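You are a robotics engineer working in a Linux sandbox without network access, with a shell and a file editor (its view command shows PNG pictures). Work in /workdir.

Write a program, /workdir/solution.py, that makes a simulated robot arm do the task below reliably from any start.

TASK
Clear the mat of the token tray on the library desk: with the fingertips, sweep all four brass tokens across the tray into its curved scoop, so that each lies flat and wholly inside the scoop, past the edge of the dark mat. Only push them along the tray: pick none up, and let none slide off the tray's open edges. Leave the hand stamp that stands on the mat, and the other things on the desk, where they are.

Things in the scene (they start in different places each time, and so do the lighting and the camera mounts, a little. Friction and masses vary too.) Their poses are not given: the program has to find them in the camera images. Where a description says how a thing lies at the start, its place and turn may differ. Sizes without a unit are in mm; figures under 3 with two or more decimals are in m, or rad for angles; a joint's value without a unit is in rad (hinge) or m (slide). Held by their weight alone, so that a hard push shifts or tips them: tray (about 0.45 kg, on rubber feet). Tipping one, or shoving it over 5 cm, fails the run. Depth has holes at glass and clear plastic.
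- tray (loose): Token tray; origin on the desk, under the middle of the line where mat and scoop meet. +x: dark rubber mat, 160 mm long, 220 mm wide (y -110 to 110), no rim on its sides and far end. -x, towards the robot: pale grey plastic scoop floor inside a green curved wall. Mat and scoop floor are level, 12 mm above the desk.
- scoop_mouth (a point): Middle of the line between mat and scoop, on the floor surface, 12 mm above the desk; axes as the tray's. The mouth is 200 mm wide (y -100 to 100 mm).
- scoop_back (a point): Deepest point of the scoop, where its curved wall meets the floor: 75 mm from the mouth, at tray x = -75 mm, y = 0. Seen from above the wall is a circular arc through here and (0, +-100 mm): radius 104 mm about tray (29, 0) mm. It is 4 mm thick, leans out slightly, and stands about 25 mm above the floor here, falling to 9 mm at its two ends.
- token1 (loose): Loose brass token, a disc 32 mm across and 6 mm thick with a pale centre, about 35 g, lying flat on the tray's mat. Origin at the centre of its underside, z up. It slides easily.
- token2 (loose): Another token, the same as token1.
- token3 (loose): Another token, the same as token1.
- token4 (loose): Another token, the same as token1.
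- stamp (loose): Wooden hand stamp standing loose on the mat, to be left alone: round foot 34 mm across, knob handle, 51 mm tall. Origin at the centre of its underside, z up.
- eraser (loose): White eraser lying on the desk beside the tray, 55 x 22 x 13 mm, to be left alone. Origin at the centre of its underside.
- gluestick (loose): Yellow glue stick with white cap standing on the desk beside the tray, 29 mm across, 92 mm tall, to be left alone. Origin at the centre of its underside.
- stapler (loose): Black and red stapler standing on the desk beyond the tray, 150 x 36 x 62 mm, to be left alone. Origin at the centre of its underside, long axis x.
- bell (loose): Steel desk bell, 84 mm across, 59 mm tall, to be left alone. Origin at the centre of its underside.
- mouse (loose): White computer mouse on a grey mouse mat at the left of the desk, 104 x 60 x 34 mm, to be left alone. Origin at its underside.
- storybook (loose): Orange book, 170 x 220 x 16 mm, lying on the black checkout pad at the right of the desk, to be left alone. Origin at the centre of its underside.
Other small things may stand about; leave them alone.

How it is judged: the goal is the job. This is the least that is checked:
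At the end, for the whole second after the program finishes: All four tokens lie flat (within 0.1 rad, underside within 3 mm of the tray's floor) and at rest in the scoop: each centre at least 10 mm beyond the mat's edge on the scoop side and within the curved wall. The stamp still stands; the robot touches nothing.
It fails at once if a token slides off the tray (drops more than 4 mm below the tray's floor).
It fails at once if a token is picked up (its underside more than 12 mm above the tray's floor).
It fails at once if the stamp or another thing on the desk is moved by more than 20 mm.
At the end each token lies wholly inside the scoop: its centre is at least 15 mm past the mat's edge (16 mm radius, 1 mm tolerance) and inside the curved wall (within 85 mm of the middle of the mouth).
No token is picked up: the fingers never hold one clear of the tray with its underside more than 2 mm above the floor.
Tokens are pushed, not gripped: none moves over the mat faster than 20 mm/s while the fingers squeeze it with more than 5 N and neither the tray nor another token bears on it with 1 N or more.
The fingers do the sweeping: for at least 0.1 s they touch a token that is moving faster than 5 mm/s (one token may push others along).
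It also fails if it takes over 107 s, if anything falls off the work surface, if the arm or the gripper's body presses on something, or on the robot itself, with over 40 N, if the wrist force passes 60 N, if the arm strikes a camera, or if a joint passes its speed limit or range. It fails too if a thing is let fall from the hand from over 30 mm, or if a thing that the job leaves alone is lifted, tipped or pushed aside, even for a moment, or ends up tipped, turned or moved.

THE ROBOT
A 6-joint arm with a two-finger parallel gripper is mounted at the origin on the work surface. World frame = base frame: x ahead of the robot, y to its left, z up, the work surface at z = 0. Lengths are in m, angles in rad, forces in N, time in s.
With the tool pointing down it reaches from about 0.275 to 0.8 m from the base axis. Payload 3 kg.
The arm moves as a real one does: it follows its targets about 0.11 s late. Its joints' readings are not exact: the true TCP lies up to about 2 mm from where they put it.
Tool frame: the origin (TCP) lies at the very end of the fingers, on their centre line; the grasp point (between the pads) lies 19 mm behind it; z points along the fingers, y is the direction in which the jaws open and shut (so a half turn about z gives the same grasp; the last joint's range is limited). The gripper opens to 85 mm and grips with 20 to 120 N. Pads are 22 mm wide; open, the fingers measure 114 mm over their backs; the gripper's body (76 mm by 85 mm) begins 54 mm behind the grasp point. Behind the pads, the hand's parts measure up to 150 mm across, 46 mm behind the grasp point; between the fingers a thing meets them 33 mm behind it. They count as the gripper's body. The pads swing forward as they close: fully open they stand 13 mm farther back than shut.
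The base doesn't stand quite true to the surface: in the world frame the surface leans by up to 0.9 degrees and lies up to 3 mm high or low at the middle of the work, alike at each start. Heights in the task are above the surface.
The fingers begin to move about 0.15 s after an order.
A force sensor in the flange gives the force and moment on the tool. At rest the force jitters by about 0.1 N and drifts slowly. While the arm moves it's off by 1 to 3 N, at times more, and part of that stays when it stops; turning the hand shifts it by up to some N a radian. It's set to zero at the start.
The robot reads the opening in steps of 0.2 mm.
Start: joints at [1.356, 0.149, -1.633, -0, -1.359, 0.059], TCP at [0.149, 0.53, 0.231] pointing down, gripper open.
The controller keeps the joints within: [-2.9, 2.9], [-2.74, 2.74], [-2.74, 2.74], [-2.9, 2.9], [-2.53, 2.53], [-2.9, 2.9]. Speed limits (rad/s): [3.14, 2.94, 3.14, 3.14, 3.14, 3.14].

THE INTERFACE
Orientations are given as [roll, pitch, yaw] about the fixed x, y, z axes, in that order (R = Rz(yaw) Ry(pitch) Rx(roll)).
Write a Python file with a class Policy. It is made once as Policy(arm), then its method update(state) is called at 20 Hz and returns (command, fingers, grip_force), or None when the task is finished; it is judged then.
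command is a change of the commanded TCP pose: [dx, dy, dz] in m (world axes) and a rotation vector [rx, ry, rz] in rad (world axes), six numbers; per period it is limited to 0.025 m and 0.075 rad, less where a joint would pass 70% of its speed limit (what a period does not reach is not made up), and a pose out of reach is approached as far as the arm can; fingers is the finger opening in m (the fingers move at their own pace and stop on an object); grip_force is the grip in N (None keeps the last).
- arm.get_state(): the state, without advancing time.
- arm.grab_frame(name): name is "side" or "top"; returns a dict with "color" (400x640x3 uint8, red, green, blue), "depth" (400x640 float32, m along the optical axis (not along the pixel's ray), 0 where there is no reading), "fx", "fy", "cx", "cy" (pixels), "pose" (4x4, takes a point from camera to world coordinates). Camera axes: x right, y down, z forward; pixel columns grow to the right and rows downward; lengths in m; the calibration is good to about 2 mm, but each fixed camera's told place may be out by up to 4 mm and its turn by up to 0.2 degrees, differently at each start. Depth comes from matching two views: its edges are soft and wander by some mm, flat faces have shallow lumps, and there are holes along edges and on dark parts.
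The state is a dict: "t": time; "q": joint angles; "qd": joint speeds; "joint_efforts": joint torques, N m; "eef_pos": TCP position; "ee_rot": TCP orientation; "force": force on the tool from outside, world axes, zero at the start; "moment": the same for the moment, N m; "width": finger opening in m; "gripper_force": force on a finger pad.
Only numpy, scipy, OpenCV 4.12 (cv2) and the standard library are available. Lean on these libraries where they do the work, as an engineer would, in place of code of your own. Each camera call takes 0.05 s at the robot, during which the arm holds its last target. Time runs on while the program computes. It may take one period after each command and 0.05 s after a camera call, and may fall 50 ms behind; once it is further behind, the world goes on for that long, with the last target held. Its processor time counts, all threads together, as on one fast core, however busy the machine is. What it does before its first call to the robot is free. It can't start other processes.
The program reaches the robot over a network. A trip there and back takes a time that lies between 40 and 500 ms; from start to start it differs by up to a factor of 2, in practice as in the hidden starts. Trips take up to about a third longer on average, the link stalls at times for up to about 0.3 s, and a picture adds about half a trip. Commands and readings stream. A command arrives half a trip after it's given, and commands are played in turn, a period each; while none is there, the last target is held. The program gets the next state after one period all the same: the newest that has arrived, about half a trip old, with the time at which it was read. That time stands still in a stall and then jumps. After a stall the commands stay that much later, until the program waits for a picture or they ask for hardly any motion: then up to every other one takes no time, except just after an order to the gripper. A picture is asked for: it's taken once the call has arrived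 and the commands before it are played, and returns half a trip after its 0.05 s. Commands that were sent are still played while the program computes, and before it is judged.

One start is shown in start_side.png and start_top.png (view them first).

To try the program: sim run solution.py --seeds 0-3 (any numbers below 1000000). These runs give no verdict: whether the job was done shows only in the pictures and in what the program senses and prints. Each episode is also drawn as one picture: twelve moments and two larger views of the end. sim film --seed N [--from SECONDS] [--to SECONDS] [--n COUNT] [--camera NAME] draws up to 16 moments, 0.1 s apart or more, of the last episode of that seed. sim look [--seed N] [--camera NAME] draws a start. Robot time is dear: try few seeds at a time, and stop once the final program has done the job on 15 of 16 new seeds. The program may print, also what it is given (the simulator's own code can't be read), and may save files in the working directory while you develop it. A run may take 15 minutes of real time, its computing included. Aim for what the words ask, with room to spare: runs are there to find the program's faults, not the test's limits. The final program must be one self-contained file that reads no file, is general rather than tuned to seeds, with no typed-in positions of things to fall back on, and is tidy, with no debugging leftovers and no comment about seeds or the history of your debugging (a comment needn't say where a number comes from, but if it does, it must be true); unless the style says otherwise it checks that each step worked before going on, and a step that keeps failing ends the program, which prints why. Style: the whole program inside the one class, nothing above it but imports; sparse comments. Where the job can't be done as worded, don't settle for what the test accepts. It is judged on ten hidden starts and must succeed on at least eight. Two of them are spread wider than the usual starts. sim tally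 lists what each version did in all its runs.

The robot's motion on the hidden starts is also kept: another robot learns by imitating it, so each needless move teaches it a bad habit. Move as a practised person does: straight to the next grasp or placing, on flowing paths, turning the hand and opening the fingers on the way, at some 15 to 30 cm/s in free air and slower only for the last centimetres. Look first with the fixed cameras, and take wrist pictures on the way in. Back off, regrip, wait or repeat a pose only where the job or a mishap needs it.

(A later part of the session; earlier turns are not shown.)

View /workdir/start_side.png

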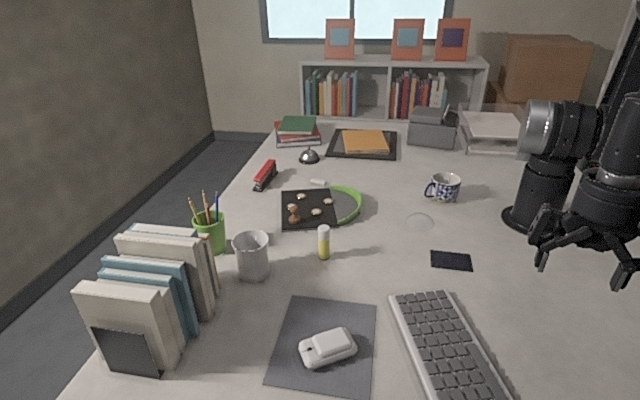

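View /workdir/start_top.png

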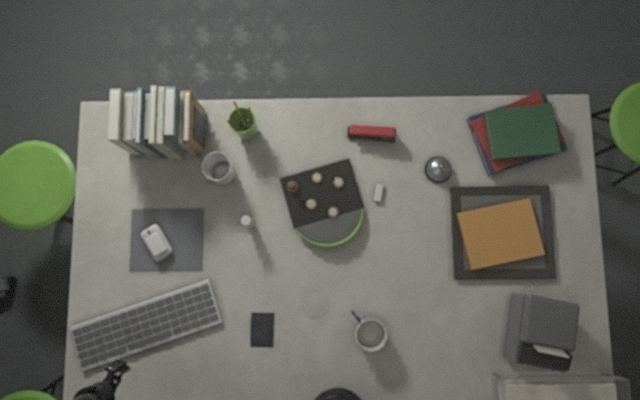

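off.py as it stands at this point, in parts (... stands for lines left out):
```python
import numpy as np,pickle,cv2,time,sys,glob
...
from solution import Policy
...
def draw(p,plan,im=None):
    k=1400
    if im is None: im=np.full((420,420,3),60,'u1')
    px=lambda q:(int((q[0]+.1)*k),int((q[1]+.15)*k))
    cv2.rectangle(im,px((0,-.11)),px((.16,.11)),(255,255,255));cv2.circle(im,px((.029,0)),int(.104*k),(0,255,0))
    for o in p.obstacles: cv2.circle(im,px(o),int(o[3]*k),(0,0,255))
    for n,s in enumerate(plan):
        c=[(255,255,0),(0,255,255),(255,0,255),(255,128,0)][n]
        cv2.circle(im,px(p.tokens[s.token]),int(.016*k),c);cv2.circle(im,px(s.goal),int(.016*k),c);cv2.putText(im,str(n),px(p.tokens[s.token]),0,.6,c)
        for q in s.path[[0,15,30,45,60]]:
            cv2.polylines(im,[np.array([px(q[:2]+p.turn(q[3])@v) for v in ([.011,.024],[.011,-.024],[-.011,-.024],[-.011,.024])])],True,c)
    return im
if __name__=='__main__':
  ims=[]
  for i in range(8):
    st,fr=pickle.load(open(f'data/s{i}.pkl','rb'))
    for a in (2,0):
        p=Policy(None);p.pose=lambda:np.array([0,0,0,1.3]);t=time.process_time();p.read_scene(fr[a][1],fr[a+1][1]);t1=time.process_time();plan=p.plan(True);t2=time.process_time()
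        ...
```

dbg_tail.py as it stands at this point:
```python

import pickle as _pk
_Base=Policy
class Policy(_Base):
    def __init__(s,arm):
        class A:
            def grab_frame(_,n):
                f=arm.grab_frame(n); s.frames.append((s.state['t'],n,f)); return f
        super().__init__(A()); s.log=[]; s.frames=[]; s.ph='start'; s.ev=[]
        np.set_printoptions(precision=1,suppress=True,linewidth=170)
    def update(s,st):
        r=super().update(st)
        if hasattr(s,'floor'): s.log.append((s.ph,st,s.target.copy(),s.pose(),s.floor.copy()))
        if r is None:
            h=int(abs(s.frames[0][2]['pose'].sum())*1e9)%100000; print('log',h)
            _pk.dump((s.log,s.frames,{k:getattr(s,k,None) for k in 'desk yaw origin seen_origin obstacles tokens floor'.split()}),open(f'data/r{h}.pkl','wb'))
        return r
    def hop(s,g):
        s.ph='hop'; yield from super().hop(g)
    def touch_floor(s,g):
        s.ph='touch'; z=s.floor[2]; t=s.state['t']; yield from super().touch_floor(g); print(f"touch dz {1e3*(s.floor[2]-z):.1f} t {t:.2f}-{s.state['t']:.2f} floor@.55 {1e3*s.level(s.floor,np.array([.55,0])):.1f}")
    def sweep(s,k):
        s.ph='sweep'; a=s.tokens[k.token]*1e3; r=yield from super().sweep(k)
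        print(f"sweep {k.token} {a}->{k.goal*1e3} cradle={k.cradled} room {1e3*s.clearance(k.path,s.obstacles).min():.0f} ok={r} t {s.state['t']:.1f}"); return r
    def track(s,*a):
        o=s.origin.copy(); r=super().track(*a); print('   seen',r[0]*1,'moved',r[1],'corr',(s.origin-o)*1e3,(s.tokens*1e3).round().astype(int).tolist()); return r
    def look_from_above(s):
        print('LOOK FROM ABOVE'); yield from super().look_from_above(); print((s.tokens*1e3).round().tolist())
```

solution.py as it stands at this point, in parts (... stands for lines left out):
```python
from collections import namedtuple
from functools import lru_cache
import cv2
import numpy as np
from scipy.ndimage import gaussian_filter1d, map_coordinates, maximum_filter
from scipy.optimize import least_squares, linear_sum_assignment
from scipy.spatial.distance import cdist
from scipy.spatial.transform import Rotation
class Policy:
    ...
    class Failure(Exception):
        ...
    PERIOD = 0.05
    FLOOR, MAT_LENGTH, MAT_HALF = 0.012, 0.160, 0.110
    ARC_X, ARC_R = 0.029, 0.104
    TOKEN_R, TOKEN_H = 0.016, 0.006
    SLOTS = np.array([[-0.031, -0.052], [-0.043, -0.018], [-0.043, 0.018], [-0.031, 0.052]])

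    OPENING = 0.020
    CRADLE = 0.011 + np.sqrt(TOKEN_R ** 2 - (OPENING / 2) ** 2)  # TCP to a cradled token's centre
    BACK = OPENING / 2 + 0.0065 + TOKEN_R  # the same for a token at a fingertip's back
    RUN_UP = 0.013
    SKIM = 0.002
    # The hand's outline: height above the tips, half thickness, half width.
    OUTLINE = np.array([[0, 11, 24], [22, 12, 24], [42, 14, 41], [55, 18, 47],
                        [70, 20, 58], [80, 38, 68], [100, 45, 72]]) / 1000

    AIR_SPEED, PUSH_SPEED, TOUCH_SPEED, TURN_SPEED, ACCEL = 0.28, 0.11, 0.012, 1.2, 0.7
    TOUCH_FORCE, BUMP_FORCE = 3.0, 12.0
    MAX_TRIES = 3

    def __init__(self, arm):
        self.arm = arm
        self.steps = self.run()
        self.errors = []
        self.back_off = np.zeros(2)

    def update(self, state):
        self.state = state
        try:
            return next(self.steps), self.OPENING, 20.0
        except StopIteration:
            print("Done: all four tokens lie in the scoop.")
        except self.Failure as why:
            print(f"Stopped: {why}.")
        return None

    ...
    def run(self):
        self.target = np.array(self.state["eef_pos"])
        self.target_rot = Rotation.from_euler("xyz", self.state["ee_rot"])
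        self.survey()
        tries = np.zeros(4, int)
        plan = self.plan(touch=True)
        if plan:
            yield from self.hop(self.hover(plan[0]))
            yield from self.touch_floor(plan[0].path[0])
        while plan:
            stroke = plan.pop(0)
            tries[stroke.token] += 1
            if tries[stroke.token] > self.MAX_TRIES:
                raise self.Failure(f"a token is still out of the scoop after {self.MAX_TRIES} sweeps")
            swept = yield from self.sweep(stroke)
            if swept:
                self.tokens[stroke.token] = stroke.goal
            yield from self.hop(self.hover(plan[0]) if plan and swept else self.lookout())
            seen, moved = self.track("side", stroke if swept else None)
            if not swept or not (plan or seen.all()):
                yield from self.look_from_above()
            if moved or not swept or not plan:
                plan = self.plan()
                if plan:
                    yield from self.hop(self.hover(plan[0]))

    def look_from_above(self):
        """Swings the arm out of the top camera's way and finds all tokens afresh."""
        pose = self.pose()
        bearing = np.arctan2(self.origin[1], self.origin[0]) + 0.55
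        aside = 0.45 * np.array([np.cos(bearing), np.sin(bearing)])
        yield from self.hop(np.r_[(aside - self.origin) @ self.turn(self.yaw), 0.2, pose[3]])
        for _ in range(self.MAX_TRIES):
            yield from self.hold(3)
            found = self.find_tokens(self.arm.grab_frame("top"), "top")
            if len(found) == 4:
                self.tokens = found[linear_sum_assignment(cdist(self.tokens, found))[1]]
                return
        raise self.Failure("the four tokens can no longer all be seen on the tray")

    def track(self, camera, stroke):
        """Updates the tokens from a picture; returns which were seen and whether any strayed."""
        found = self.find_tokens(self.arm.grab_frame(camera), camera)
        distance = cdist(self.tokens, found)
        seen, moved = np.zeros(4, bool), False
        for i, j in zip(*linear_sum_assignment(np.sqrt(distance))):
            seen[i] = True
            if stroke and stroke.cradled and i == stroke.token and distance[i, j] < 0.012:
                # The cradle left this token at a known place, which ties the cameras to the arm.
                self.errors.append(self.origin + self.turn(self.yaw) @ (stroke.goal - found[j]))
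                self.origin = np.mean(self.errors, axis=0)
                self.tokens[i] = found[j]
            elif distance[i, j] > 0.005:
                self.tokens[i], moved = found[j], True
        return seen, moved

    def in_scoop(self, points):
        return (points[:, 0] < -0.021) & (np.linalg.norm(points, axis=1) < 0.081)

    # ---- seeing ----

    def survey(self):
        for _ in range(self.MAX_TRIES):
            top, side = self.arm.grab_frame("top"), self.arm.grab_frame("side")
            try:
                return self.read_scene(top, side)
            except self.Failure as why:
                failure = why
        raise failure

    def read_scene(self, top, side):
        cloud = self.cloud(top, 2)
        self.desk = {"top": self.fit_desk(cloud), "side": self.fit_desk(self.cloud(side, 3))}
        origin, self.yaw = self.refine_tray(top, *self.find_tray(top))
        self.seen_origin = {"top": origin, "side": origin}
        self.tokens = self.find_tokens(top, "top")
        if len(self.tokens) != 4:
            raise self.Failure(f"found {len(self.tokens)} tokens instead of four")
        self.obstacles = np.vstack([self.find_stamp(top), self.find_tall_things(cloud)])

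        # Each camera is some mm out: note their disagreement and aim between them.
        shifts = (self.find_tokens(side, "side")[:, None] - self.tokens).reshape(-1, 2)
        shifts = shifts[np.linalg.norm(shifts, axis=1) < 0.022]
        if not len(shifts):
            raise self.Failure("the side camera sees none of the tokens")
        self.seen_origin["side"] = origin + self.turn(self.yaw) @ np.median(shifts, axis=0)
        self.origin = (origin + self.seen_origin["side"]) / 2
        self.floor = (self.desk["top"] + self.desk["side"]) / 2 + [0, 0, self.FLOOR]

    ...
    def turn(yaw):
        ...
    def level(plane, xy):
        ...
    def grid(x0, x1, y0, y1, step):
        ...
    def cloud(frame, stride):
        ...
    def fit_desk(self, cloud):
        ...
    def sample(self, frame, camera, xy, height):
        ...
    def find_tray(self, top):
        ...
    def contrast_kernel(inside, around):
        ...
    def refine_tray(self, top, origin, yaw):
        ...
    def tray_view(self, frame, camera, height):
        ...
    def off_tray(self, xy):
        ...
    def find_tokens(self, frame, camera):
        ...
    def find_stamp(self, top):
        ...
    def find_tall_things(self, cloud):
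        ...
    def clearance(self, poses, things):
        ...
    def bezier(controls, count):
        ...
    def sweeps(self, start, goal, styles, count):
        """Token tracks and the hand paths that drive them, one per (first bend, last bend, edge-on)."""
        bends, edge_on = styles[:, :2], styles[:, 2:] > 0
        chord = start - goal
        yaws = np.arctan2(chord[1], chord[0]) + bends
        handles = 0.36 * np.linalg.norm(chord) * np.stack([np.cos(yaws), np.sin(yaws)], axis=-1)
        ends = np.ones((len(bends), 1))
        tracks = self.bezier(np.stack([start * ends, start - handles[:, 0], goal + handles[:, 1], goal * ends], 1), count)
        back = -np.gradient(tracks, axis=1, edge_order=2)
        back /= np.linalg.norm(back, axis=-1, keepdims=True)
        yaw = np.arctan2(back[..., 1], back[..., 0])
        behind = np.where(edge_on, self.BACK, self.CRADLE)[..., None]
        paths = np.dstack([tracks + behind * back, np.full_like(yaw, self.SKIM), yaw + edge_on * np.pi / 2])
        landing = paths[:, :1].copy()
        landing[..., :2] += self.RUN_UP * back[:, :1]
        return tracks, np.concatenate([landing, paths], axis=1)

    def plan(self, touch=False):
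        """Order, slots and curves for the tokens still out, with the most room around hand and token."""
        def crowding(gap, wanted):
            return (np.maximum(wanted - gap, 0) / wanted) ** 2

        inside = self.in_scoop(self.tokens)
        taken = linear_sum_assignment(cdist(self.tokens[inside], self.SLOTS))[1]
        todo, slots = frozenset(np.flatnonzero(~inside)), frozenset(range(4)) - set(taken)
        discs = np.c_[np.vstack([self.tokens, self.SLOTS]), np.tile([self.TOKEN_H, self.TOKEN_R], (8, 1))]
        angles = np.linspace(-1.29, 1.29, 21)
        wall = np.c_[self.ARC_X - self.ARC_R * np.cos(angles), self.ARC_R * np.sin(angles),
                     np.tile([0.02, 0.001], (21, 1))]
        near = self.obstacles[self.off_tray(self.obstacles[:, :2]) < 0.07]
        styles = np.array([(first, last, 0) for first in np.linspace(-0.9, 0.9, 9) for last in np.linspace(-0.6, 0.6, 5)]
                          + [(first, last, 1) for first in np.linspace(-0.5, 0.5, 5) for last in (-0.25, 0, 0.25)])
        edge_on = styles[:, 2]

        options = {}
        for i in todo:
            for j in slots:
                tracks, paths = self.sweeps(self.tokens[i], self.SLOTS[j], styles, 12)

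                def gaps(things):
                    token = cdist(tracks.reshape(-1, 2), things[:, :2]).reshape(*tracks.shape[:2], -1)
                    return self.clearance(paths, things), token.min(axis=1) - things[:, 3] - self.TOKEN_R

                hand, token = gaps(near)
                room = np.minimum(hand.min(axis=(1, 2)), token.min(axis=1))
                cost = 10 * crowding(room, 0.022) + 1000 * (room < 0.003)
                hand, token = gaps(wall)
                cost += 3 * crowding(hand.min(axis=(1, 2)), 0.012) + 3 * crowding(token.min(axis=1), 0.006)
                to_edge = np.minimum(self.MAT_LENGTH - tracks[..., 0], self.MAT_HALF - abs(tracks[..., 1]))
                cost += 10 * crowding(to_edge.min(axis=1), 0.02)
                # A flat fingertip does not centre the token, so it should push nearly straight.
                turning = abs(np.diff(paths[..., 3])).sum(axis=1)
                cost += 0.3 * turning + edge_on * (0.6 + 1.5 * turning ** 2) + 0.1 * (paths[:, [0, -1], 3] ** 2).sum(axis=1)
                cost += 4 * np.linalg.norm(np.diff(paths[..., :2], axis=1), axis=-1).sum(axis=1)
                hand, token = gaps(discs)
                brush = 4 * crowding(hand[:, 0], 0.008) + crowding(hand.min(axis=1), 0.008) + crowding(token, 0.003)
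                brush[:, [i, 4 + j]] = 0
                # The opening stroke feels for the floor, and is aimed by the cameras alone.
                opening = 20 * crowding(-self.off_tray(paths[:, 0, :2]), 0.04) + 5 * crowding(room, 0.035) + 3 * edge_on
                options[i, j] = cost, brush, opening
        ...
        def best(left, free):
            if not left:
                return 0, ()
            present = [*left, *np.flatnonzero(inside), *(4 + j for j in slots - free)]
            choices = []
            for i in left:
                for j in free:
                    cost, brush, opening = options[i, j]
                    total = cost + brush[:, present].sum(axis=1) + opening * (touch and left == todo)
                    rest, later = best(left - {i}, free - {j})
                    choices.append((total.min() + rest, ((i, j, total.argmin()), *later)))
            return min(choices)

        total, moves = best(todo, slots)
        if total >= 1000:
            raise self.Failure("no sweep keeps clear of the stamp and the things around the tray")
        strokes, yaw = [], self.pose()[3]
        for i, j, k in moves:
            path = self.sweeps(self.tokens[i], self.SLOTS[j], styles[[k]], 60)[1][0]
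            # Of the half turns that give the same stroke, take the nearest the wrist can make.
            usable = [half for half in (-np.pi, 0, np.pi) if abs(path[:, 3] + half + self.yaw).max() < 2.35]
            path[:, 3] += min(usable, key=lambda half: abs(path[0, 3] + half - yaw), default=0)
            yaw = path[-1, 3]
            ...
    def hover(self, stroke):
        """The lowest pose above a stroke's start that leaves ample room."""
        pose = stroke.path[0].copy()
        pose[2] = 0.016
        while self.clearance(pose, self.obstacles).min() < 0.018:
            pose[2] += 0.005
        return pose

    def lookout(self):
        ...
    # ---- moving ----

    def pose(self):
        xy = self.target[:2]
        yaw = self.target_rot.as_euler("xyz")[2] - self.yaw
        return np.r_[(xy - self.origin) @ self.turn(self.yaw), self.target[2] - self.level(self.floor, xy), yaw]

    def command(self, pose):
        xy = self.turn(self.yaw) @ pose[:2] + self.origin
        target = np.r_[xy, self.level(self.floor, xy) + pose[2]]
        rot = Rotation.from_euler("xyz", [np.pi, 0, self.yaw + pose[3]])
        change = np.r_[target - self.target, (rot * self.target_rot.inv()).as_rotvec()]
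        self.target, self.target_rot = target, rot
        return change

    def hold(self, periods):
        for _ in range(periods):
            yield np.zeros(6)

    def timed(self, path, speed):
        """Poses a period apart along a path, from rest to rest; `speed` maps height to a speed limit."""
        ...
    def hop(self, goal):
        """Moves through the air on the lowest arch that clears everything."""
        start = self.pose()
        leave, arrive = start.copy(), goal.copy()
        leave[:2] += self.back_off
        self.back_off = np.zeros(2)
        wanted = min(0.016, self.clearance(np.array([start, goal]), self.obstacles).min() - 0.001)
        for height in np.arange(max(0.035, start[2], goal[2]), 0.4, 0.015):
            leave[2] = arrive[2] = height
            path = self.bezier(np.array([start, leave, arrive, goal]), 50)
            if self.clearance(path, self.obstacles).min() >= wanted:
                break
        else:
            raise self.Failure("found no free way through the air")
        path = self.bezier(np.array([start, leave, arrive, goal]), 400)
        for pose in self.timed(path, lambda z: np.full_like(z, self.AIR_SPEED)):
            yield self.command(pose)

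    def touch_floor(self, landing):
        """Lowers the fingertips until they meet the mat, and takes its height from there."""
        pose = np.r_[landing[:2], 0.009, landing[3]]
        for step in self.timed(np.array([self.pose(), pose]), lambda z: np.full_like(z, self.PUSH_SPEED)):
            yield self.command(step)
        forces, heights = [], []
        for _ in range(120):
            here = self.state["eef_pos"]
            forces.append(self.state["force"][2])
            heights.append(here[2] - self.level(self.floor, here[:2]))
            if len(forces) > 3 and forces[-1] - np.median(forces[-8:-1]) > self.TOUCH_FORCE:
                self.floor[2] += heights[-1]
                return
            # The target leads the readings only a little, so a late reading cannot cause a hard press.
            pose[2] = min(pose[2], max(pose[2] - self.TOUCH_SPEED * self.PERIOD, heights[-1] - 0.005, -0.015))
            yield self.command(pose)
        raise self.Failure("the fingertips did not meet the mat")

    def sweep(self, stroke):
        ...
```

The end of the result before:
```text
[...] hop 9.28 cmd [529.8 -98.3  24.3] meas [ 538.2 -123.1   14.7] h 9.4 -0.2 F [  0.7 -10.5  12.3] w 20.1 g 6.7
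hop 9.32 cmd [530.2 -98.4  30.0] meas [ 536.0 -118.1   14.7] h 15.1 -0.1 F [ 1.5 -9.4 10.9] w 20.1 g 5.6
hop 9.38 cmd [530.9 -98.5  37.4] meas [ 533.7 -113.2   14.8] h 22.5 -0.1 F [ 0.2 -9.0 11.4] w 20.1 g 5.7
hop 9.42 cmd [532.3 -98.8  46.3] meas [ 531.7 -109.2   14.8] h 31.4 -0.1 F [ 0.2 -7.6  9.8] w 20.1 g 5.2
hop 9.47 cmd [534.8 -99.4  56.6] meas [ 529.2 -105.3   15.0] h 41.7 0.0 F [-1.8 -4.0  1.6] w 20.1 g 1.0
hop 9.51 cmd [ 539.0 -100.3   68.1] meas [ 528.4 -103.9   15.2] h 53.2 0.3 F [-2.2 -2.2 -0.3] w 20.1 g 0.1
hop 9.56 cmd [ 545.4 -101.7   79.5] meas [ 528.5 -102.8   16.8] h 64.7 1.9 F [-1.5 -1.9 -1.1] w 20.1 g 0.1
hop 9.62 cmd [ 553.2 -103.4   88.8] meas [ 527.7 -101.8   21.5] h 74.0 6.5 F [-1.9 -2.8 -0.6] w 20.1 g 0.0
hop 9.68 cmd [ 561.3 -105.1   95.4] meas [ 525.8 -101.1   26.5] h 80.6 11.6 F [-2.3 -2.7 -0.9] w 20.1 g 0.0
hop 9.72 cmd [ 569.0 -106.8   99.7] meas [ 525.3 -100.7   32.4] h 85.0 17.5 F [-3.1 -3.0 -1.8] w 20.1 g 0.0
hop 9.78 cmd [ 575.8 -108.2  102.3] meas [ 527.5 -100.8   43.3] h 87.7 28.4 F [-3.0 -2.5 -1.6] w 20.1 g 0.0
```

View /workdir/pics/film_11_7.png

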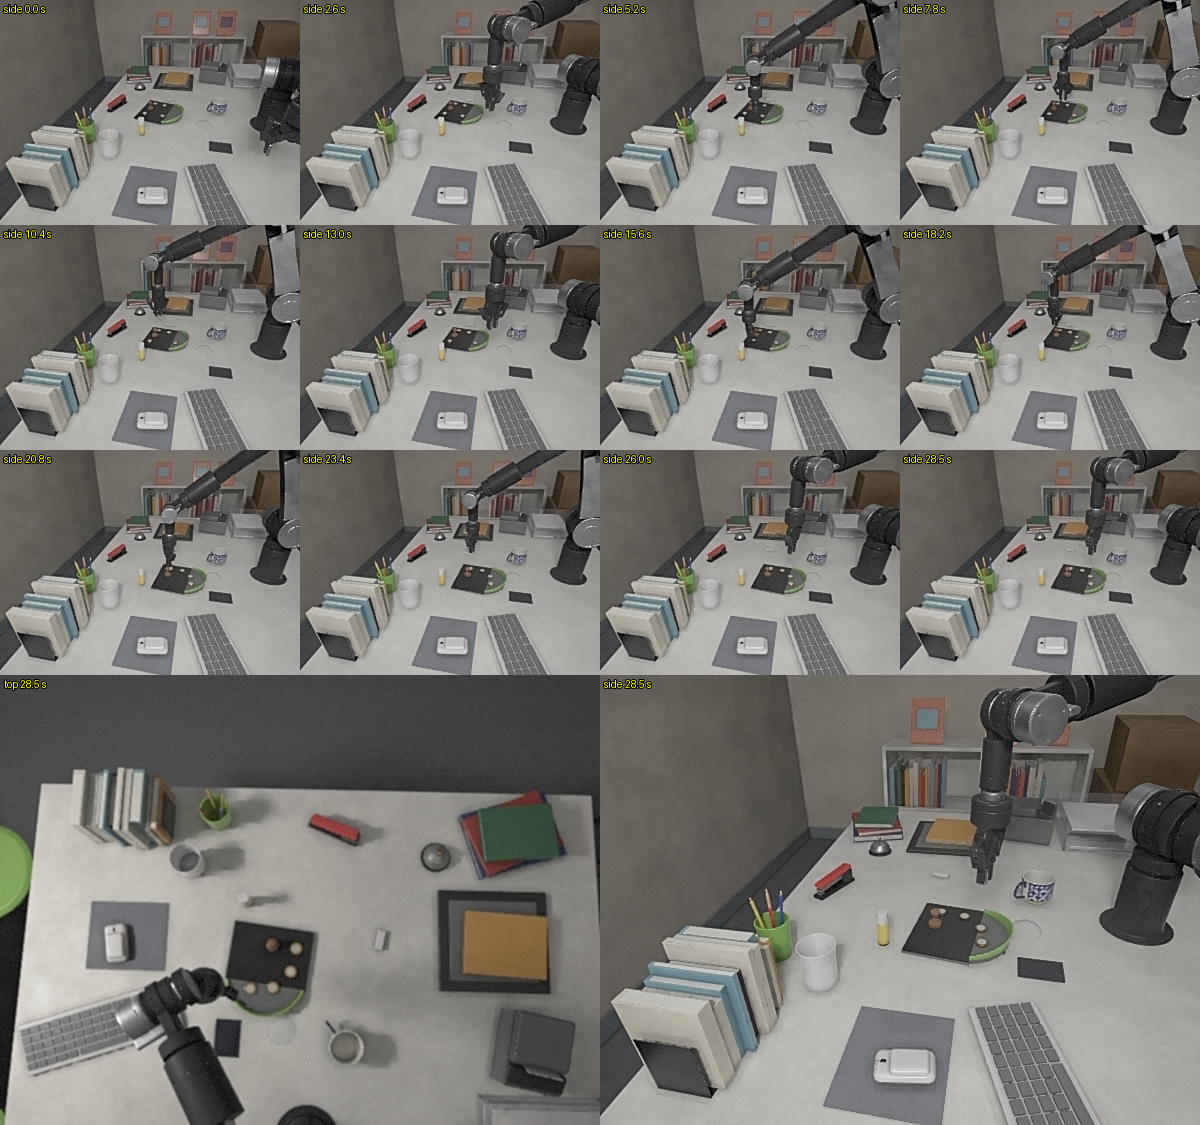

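```bash
cd /workdir; cat > id_tail.py <<'E'

import pickle as _pk
_Base=Policy
class Policy(_Base):
    def run(s):
        s.target=np.array(s.state["eef_pos"]); s.target_rot=Rotation.from_euler("xyz",s.state["ee_rot"])
        s.origin=np.array([.53,0]); s.yaw=0; s.floor=np.array([0,0,.11]); s.obstacles=np.array([[1,1,0.5,0.]])
        log=[]
        def seq():
            for n,(a,v,wait) in enumerate([(0,.11,40),(0,.11,6),(0.8,.11,6),(-0.8,.11,6),(1.3,.11,6),(0,.05,6),(0,.11,20)]):
                d=np.array([np.cos(a),np.sin(a)])
                yield from s.hop(np.r_[.13*d,.016,a]); yield from s.hold(wait)
                p=np.array([s.pose(),np.r_[.13*d,.002,a],np.r_[0,0,.002,a]])
                if n==6:
                    for q in s.timed(p[:2],lambda z:0*z+v): yield s.command(q)
                    yield from s.hold(30); p=p[1:]
                for q in s.timed(p,lambda z:0*z+v): yield s.command(q)
                if n==0: yield from s.hold(40)
        for c in seq():
            log.append((s.state,s.target.copy(),s.target_rot.as_euler('xyz'))); yield c
        _pk.dump(log,open('data/id.pkl','wb'))
E
cat solution.py id_tail.py > idp.py; sim run idp.py --seeds 3
cat > id.py <<'E'
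import pickle,numpy as np
from scipy.optimize import least_squares
import matplotlib; matplotlib.use('Agg'); import matplotlib.pyplot as plt
E
python3 id.py
```

```text
seed 3: ran (32.87 s)
  peaks (forces smoothed over 0.04 s; joint_speed as a share of its limit): {'wrist_N': 1.62, 'joint_speed': 0.37}
  printed:
    Done: all four tokens lie in the scoop.
seed 3 drawn, picture: /workdir/pics/film_12_3.png
1 run
Traceback (most recent call last):
  File "/workdir/id.py", line 3, in <module>
    import matplotlib; matplotlib.use('Agg'); import matplotlib.pyplot as plt
    ^^^^^^^^^^^^^^^^^
ModuleNotFoundError: No module named 'matplotlib'
```

```bash
cd /workdir; cat > id.py <<'E'
import pickle,numpy as np,cv2
from scipy.optimize import least_squares
np.set_printoptions(precision=4,suppress=True,linewidth=170)
L=pickle.load(open('data/id.pkl','rb'))
t=np.array([l[0]['t'] for l in L]);q=np.array([l[0]['q'] for l in L]);P=np.array([l[0]['eef_pos'] for l in L]);C=np.array([l[1] for l in L]);Y=np.array([l[2][2] for l in L]);tau=np.array([l[0]['joint_efforts'] for l in L])
def fk(q,p):
    a,b,c=q[:,1],q[:,1]-q[:,2],q[:,1]-q[:,2]-q[:,4]
    r=p[0]*np.sin(a)+p[1]*np.sin(b)+p[2]*np.sin(c)+p[5];z=p[3]+p[0]*np.cos(a)+p[1]*np.cos(b)+p[2]*np.cos(c)
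    return np.c_[r*np.cos(q[:,0])-p[4]*np.sin(q[:,0]),r*np.sin(q[:,0])+p[4]*np.cos(q[:,0]),z]
f=least_squares(lambda p:(fk(q,p)-P).ravel(),[.4,.4,.3,.2,0,0]);K=f.x
def ik(C,Y,p=K):
    r=np.sqrt(C[:,0]**2+C[:,1]**2-p[4]**2);q1=np.arctan2(C[:,1],C[:,0])-np.arctan2(p[4],r);r=r-p[5];z=C[:,2]+p[2]-p[3]
    e=np.arccos((r*r+z*z-p[0]**2-p[1]**2)/(2*p[0]*p[1]));a=np.arctan2(r,z)-np.arctan2(p[1]*np.sin(e),p[0]+p[1]*np.cos(e))
    return np.c_[q1,a,-e,0*e,a+e-np.pi,q1-Y]
Q=ik(C,Y);tc=t[0]+.05*np.arange(len(t))
def plot(rows,x0,x1,name):
    W=1800;im=np.full((170*len(rows),W,3),255,'u1')
    for k,(lab,curves,lo,hi) in enumerate(rows):
        yy=lambda v:170*k+165-160*(np.clip(v,lo,hi)-lo)/(hi-lo)
        for g in np.linspace(lo,hi,5): cv2.line(im,(0,int(yy(g))),(W,int(yy(g))),(210,210,210))
        cv2.putText(im,f'{lab} [{lo:.3g},{hi:.3g}]',(5,170*k+20),0,.5,(0,0,0))
        for (x,y),c in zip(curves,[(255,0,0),(0,0,255),(0,150,0)]): cv2.polylines(im,[np.c_[(x-x0)/(x1-x0)*W,yy(y)].astype('i4')],False,c,1,cv2.LINE_AA)
    for s in range(int(x0),int(x1)+1): cv2.putText(im,str(s),(int((s-x0)/(x1-x0)*W),im.shape[0]-3),0,.4,(0,0,0))
    cv2.imwrite(name,im)
if __name__=='__main__':
    print(K,abs(f.fun).max(),t[-1],tc[-1])
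    for a in range(0,len(t)-60,60):
        m=slice(a,a+60);ds=np.arange(0,.8,.005);e=[sum(((np.interp(t[m]-d,tc,C[:,j])-P[m,j])**2).mean() for j in (0,1)) for d in ds];print(t[a],ds[np.argmin(e)],np.sqrt(min(e))*1e3)
    d=.33
    rows=[('x',[(tc+d,C[:,0]),(t,P[:,0])],.5,.7),('z',[(tc+d,C[:,2]*1e3),(t,P[:,2]*1e3)],106,130)]
    for j in (0,1,2,4): rows.append((f'q{j+1} err mrad, vel',[(t,1e3*(q[:,j]-np.interp(t-d,tc,Q[:,j]))),(tc+d,np.gradient(Q[:,j],tc)*20)],-10,10))
    for j in (1,2): rows.append((f'tau{j+1}',[(t,tau[:,j])],tau[60:,j].min(),tau[60:,j].max()))
    plot(rows,2,20,'a.png');plot(rows,16,33,'b.png')
E
python3 id.py
```

View /workdir/a.png

View /workdir/b.png

```text
[ 0.3768  0.5043  0.3186  0.283  -0.0324  0.    ] 0.0005799038138601278 31.3333 31.400000000000002
0.0 0.265 2.0482791959261384
2.925 0.275 1.4189864647943191
5.9167 0.26 1.5676333625428087
8.9333 0.265 3.416731444916485
11.925 0.28500000000000003 2.2602071955088423
14.925 0.335 6.892480741766916
17.9167 0.29 1.5389585317181078
20.9333 0.265 1.029074280853594
23.925 0.26 0.9463131154496556
26.9 0.26 2.6931044576135017
```

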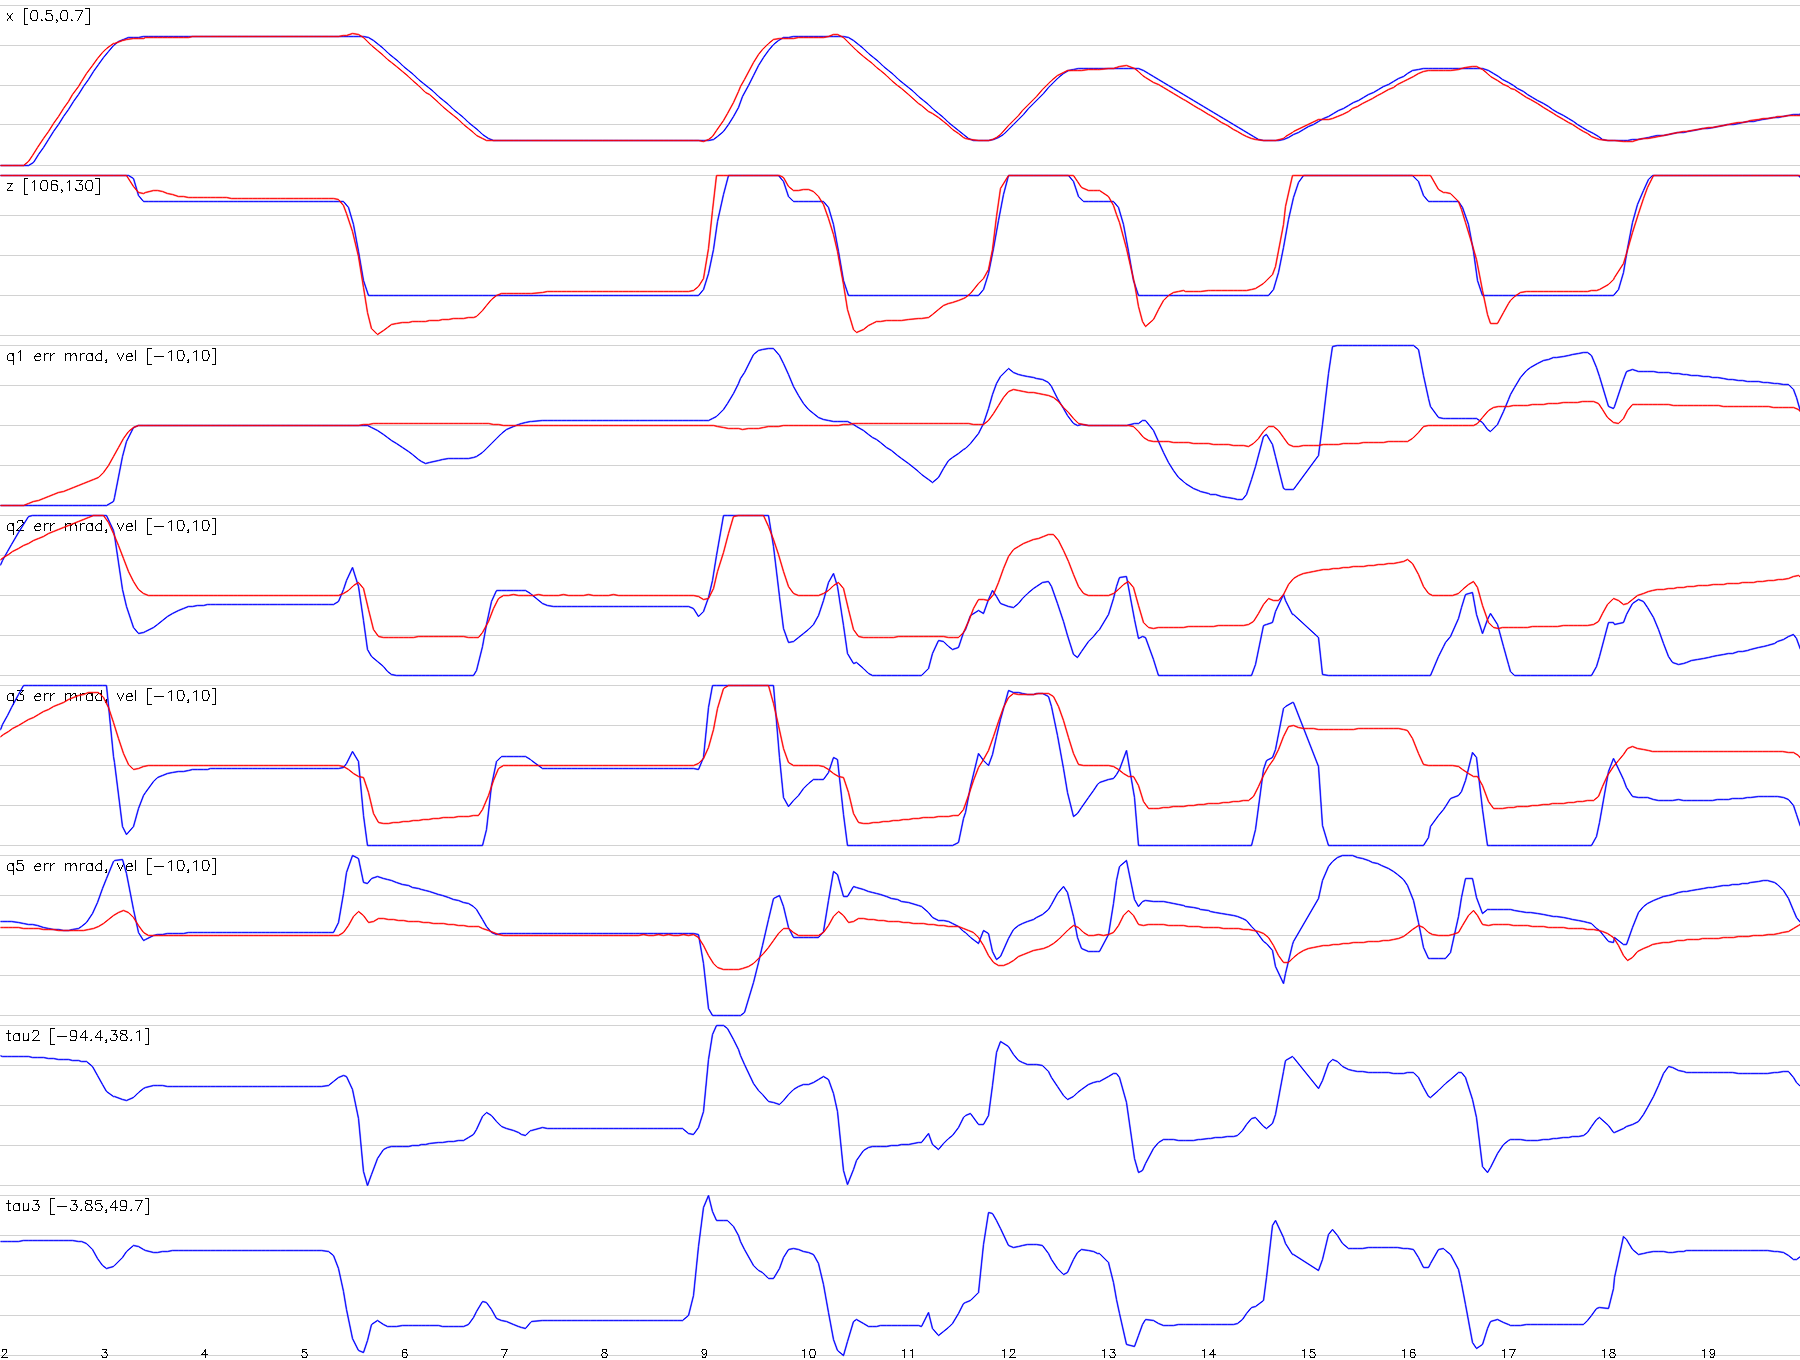

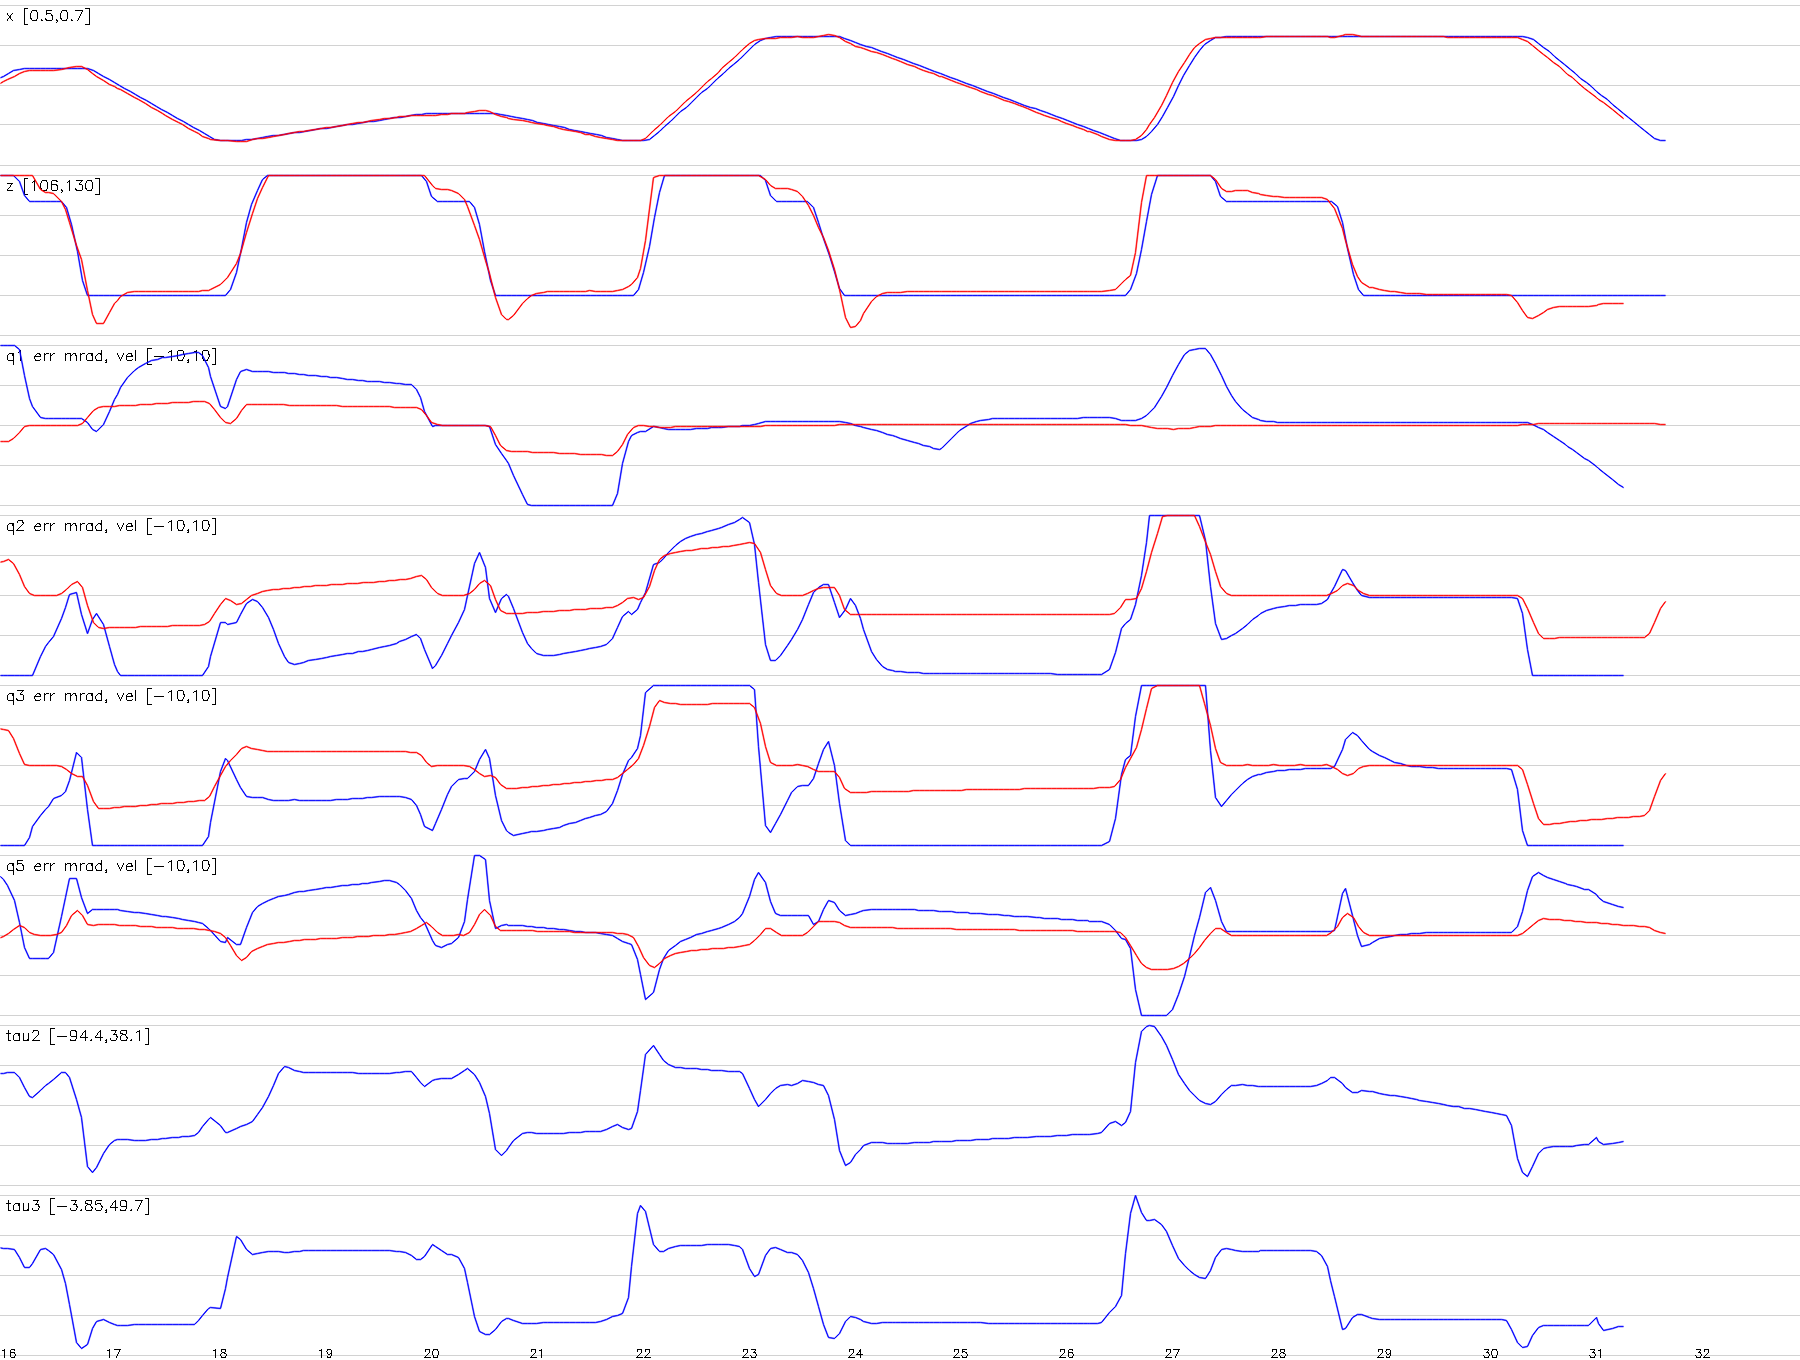

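```bash
cd /workdir; python3 - <<'E'
s=open('solution.py').read()
def rep(a,b):
    global s
    assert s.count(a)==1,a
    s=s.replace(a,b)
def between(a,b,new):
    global s
    i=s.index(a);j=s.index(b,i) if b else len(s)
    s=s[:i]+new+s[j:]
between("    RUN_UP = 0.013","    # The hand's outline",'''    RUN_UP = 0.012
    SKIM, HOVER = 0.002, 0.016
''')
between("    AIR_SPEED,","    def update",'''    # Pushing much faster than this makes the arm sag onto the mat.
    PUSH_SPEED = 0.07
    AIR_SPEED, GLIDE_SPEED, TOUCH_SPEED, TURN_SPEED, ACCEL = 0.28, 0.045, 0.012, 1.3, 0.7
    MAX_TRIES = 3

    def __init__(self, arm):
        self.arm = arm
        self.steps = self.run()
        self.trail = []
        self.fixes = []
        self.back_off = np.zeros(2)

''')
rep('''        self.state = state
''','''        self.state = state
        self.trail.append(np.array(state["eef_pos"]))
''')
between("        tries = np.zeros(4, int)","    def in_scoop",'''        tries = np.zeros(4, int)
        plan, touch = self.plan(touch=True), True
        while plan:
            stroke = plan.pop(0)
            tries[stroke.token] += 1
            if tries[stroke.token] > self.MAX_TRIES:
                raise self.Failure(f"a token is still out of the scoop after {self.MAX_TRIES} sweeps")
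            swept = yield from self.sweep(stroke, touch)
            yield from self.hop(self.hover(plan[0]) if plan and swept else self.lookout())
            seen, strayed = self.check(stroke) if swept else (np.zeros(4, bool), True)
            if not swept or not (plan or seen.all()):
                yield from self.look_from_above()
            touch = not swept or not self.in_scoop(self.tokens)[stroke.token]
            if strayed or touch or not plan:
                plan = self.plan(touch)

    def check(self, stroke):
        """Updates the tokens from the side camera; returns which were seen and whether any strayed."""
        found = self.find_tokens(self.arm.grab_frame("side"), "side")
        self.tokens[stroke.token] = stroke.goal
        distance = cdist(self.tokens, found)
        seen, strayed = np.zeros(4, bool), False
        for i, j in zip(*linear_sum_assignment(np.sqrt(distance))):
            seen[i] = True
            if i == stroke.token and stroke.cradled and distance[i, j] < 0.014:
                self.calibrate(stroke, found[j])
            if i == stroke.token or distance[i, j] > 0.005:
                self.tokens[i] = found[j]
                strayed |= distance[i, j] > (0.01 if i == stroke.token else 0.005)
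        return seen, strayed

    def calibrate(self, stroke, seen_at):
        """A cradled token is left at a known place before the hand, which ties the cameras to the arm."""
        trail = np.array(self.trail)
        heights = trail[:, 2] - self.level(self.floor, trail[:, :2])
        reach = self.turn(self.yaw) @ (stroke.goal - stroke.path[-1, :2])
        low = trail[heights < self.TOKEN_H, :2]
        if len(low):
            fix = low[np.argmax(low @ reach)] + reach - self.turn(self.yaw) @ seen_at
            if np.linalg.norm(fix - self.origin) < 0.012:
                self.fixes.append(fix - self.seen_origin["top"])
                self.origin = self.seen_origin["top"] + np.mean(self.fixes, axis=0)

    def look_from_above(self):
        """Swings the arm out of the top camera's way and finds the tray and all on it afresh."""
        bearing = np.arctan2(self.origin[1], self.origin[0]) + 0.8
        aside = 0.45 * np.array([np.cos(bearing), np.sin(bearing)])
        yield from self.hop(np.r_[(aside - self.origin) @ self.turn(self.yaw), 0.2, self.pose()[3]])
        before = self.tokens
        self.attempt(lambda: self.read_tray(self.arm.grab_frame("top")))
        self.tokens = self.tokens[linear_sum_assignment(cdist(before, self.tokens))[1]]

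''')
between("    def survey(self):","        # Each camera is some",'''    def attempt(self, look):
        for _ in range(self.MAX_TRIES - 1):
            try:
                return look()
            except self.Failure:
                pass
        return look()

    def read_tray(self, top):
        origin, self.yaw = self.refine_tray(top, *self.find_tray(top))
        shift = origin - self.seen_origin["top"]
        self.origin = self.origin + shift
        self.seen_origin = {camera: place + shift for camera, place in self.seen_origin.items()}
        self.tokens = self.find_tokens(top, "top")
        if len(self.tokens) != 4:
            raise self.Failure(f"found {len(self.tokens)} tokens on the tray instead of four")
        self.obstacles = np.vstack([self.find_stamp(top), self.find_tall_things(self.surroundings)])

    def survey(self, top, side):
        self.surroundings = self.cloud(top, 2)
        self.desk = {"top": self.fit_desk(self.surroundings), "side": self.fit_desk(self.cloud(side, 3))}
        self.origin = np.zeros(2)
        self.seen_origin = {"top": self.origin, "side": self.origin}
        self.read_tray(top)

''')
rep('''        self.seen_origin["side"] = origin + self.turn(self.yaw) @ np.median(shifts, axis=0)
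        self.origin = (origin + self.seen_origin["side"]) / 2
''','''        self.seen_origin["side"] = self.origin + self.turn(self.yaw) @ np.median(shifts, axis=0)
        self.origin = (self.origin + self.seen_origin["side"]) / 2
''')
rep("        self.survey()\n",'''        self.attempt(lambda: self.survey(self.arm.grab_frame("top"), self.arm.grab_frame("side")))
''')
rep('''        return tracks, np.concatenate([landing, paths], axis=1)
''','''        # The tips dip some 5 mm when the shoulder reverses to pull inward. A glide in towards the
        # base gets that over with before they are near the mat.
        outward = start + self.origin @ self.turn(self.yaw)
        top = landing.copy()
        top[..., :2] += 0.011 * outward / np.linalg.norm(outward) + 0.005 * back[:, :1]
        top[..., 2] = self.HOVER
        return tracks, np.concatenate([top, (top + landing) / 2, landing, paths], axis=1)
''')
rep("def plan(self, touch=False):","def plan(self, touch):")
rep('''                brush = 4 * crowding(hand[:, 0], 0.008) + crowding(hand.min(axis=1), 0.008) + crowding(token, 0.003)
''','''                brush = (crowding(hand[:, 1], 0.004) + 4 * crowding(hand[:, 2], 0.008)
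                         + crowding(hand[:, 2:].min(axis=1), 0.008) + crowding(token, 0.003))
''')
between("                # The opening stroke feels","                options[i, j]",'''                if touch:
                    # The opening stroke feels for the mat, and is aimed by the cameras alone.
                    opening = (20 * crowding(-self.off_tray(paths[:, 0, :2]), 0.035)
                               + 5 * crowding(room, 0.035) + 3 * edge_on)
                else:
                    opening = 10 * np.linalg.norm((paths[:, 0] - here) * [1, 1, 0, 0], axis=1)
''')
rep("opening * (touch and left == todo)","opening * (left == todo)")
rep("        options = {}\n","        options, here = {}, self.pose()\n")
rep("strokes, yaw = [], self.pose()[3]","strokes, yaw = [], here[3]")
rep('''        pose[2] = 0.016
''','')
rep(".min() < 0.018:\n            pose[2]",".min() < 0.016:\n            pose[2]")
rep("np.arange(max(0.035, start[2], goal[2]), 0.4, 0.015)","np.arange(max(start[2], goal[2] + min(0.02, span / 3)), 0.4, 0.015)")
rep("        wanted = min(0.016,","        span = np.linalg.norm(goal[:2] - start[:2])\n        wanted = min(0.016,")
between("    def hold(self","    def timed","")
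between("    def touch_floor",None,'''    def touch_floor(self):
        """Lowers the fingertips until they meet the mat, takes its height from there and lifts them clear."""
        pose, forces = self.pose(), []
        for _ in range(120):
            height = self.measured_height()
            forces.append(self.state["force"][2])
            pressing = max(forces[-1] - np.median(forces[-8:]), 2 * self.state["gripper_force"])
            if height < 0.012 and pressing > 3.5:
                break
            # The target leads the readings only a little, so a late reading cannot cause a hard press.
            pose[2] = min(pose[2], max(pose[2] - self.TOUCH_SPEED * self.PERIOD, height - 0.005, -0.015))
            yield self.command(pose)
        else:
            raise self.Failure("the fingertips did not meet the mat")
        self.floor[2] += height
        pose[2] = 0.007
        for _ in range(40):
            yield self.command(pose)
            if self.measured_height() > 0.001:
                return
        raise self.Failure("the fingertips did not come off the mat")

    def sweep(self, stroke, touch):
        """Comes down behind the token and pushes it home; returns False after a bump."""
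        path = stroke.path
        if touch and self.off_tray(path[0, :2]) < -0.015:
            yield from self.hop(np.r_[path[0, :2], 0.008, path[0, 3]])
            yield from self.touch_floor()
            path = path[2:]
        elif abs((self.pose() - path[0]) * [1, 1, 0, 0.04]).max() > 0.012:
            yield from self.hop(self.hover(stroke))
        # Where the calibration has shifted the stroke, the glide takes up the difference sideways.
        path = np.vstack([self.pose(), path])
        heights, speeds = [self.SKIM, self.SKIM + 0.001, self.HOVER, 0.03], [self.PUSH_SPEED, *[self.GLIDE_SPEED] * 2, 0.2]
        calm = np.array(self.state["force"])
        self.trail.clear()
        for pose in self.timed(path, lambda z: np.interp(z, heights, speeds)):
            if self.state["gripper_force"] > 2.5 or np.linalg.norm(self.state["force"] - calm) > 10:
                yield self.command(self.pose() + [0, 0, 0.012, 0])
                return False
            yield self.command(pose)
        away = path[-1, :2] - stroke.goal
        self.back_off = 0.02 * away / np.linalg.norm(away)
        return True
''')
rep('''        # Where the calibration has shifted the stroke, the glide takes up the difference sideways.
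''','')
rep('''    def command(self, pose):''','''    def measured_height(self):
        position = np.array(self.state["eef_pos"])
        return position[2] - self.level(self.floor, position[:2])

    def command(self, pose):''')
open('solution.py','w').write(s)
s=open('off.py').read()
s=s.replace("p.read_scene(","p.survey(").replace("[0,15,30,45,60]","[0,2,17,32,47,62]")
open('off.py','w').write(s)
s=open('dbg_tail.py').read()
s=s.replace("touch_floor(s,g)","touch_floor(s)").replace("touch_floor(g);","touch_floor(); s.ph='sweep';").replace("def sweep(s,k)","def sweep(s,k,t)").replace("super().sweep(k)","super().sweep(k,t)").replace("def track","def check").replace("super().track","super().check")
s=s.replace("s.ph='hop'; yield from super().hop(g)","o=s.ph; s.ph='hop'; yield from super().hop(g); s.ph=o")
s=s.replace("o=s.origin.copy(); r=super().check(*a);","""tr=np.array(s.trail); k=a[0]; xy=(tr[:,:2]-s.origin)@s.turn(s.yaw); h=1e3*(tr[:,2]-s.level(s.floor,tr[:,:2])); d=np.linalg.norm(xy[:,None]-k.path[None,:,:2],axis=2); e=d[:,-1].argmin(); b=max(np.argmax(d.argmin(1)>=3),1); b=min(b,e-2)
        print(f'   heights: min {h[3:e].min():.1f} pushing {h[b:e-1].min():.1f}..{h[b:e-1].max():.1f}')
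        o=s.origin.copy(); r=super().check(*a);""")
open('dbg_tail.py','w').write(s)
E
OMP_NUM_THREADS=1 python3 off.py | sed 's/res.*\]\]//' ; cat solution.py dbg_tail.py > dbg.py; sim run dbg.py --seeds 7
```

```text
0 [616.7 -32. ] -0.389 shift [-4.8 -1.3] stamp [119.  80.] 120  0.34 0.17 [46.7 99.2 81.6 10.9]
0 [616.6 -32.3] -0.386 shift [-4.8 -1.3] stamp [119.  80.] 114  0.35 0.17 [46.7 99.7 81.4 14.9]
1 [538.1  60.2] 0.357 shift [  1.6 -10.1] stamp [115. -72.] 129  0.32 0.15 [80.1 20.5 21.1 74.6]
1 [538.   60.6] 0.355 shift [ 1.4 -9.6] stamp [115. -72.] 136  0.31 0.15 [82.6 21.4 20.7 74.3]
2 [553.9 -36.8] -0.334 shift [-0.4  3.3] stamp [114. -71.] 111  0.31 0.11 [39.5 63.4 41.1 22.7]
2 [553.9 -36.5] -0.336 shift [-0.3  3.8] stamp [114. -71.] 116  0.30 0.08 [36.5 61.4 22.7 17.4]
3 [ 537.  -125.8] 0.064 shift [-2.4  5.9] stamp [111.  80.] 189  0.25 0.11 [79.1 23.1 61.9 34.4]
3 [ 537.2 -126.2] 0.066 shift [-2.4  5.9] stamp [111.  80.] 195  0.21 0.07 [79.1 23.1 61.9 34.4]
4 [565.   41.2] -0.337 shift [3.3 0.4] stamp [113. -69.] 109  0.22 0.07 [38.  81.  71.3 22.3]
4 [564.5  41.8] -0.339 shift [3.  1.1] stamp [113. -69.] 114  0.22 0.07 [37.  81.  72.3 21.1]
5 [480.7 103.5] -0.216 shift [-0.4  2.7] stamp [120. -74.] 146  0.25 0.06 [87.4 72.5 28.2 26.7]
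5 [480.4 103.1] -0.215 shift [-0.4  2.7] stamp [120. -74.] 158  0.27 0.10 [87.4 73.7 26.7 28.2]
6 [522.9 -50.6] -0.102 shift [0.6 5.5] stamp [104.  75.] 117  0.26 0.08 [68.6 23.1 90.7 51.1]
6 [522.9 -50.7] -0.1 shift [0.5 5.5] stamp [104.  74.] 118  0.26 0.09 [67.9 22.1 89.8 50.1]
7 [516.9 -19.5] -0.213 shift [2.4 1.5] stamp [109.  -1.] 128  0.30 0.10 [30.1 31.7 26.8 37.1]
7 [516.6 -19.3] -0.213 shift [1.5 2.2] stamp [109.  -1.] 119  0.31 0.10 [30.1 26.8 31.7 38.1]
seed 7: ran (23.09 s, 0.07 s of it while the program computed)
  peaks (forces smoothed over 0.04 s; joint_speed as a share of its limit): {'wrist_N': 34.19, 'joint_speed': 0.43}
  printed:
    touch dz 1.5 t 3.67-5.47 floor@.55 14.8
    sweep 0 [18. 49.]->[-43.  18.] cradle=True room 30 ok=True t 7.1
       heights: min 2.4 pushing 2.4..2.8
       seen [1 1 1 1] moved False corr [-2.  -2.2] [[-41, 21], [46, -65], [120, 60], [108, -68]]
    sweep 1 [ 46. -65.]->[-43. -18.] cradle=True room 27 ok=True t 11.1
       heights: min 1.6 pushing 1.9..2.7
       seen [1 1 1 1] moved False corr [0.9 0.1] [[-41, 21], [-43, -19], [120, 60], [108, -68]]
    sweep 2 [120.  60.]->[-31.  52.] cradle=False room 32 ok=True t 15.9
       heights: min 1.4 pushing 1.6..5.9
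       seen [1 1 1 1] moved False corr [0. 0.] [[-41, 21], [-43, -19], [-29, 50], [108, -68]]
    sweep 3 [108. -68.]->[-31. -52.] cradle=False room 38 ok=True t 20.4
       heights: min 1.7 pushing 1.7..3.9
       seen [1 1 1 1] moved False corr [0. 0.] [[-41, 21], [-43, -19], [-29, 50], [-30, -49]]
    Done: all four tokens lie in the scoop.
    log 65553
seed 7 drawn, picture: /workdir/pics/film_13_7.png
1 run
```

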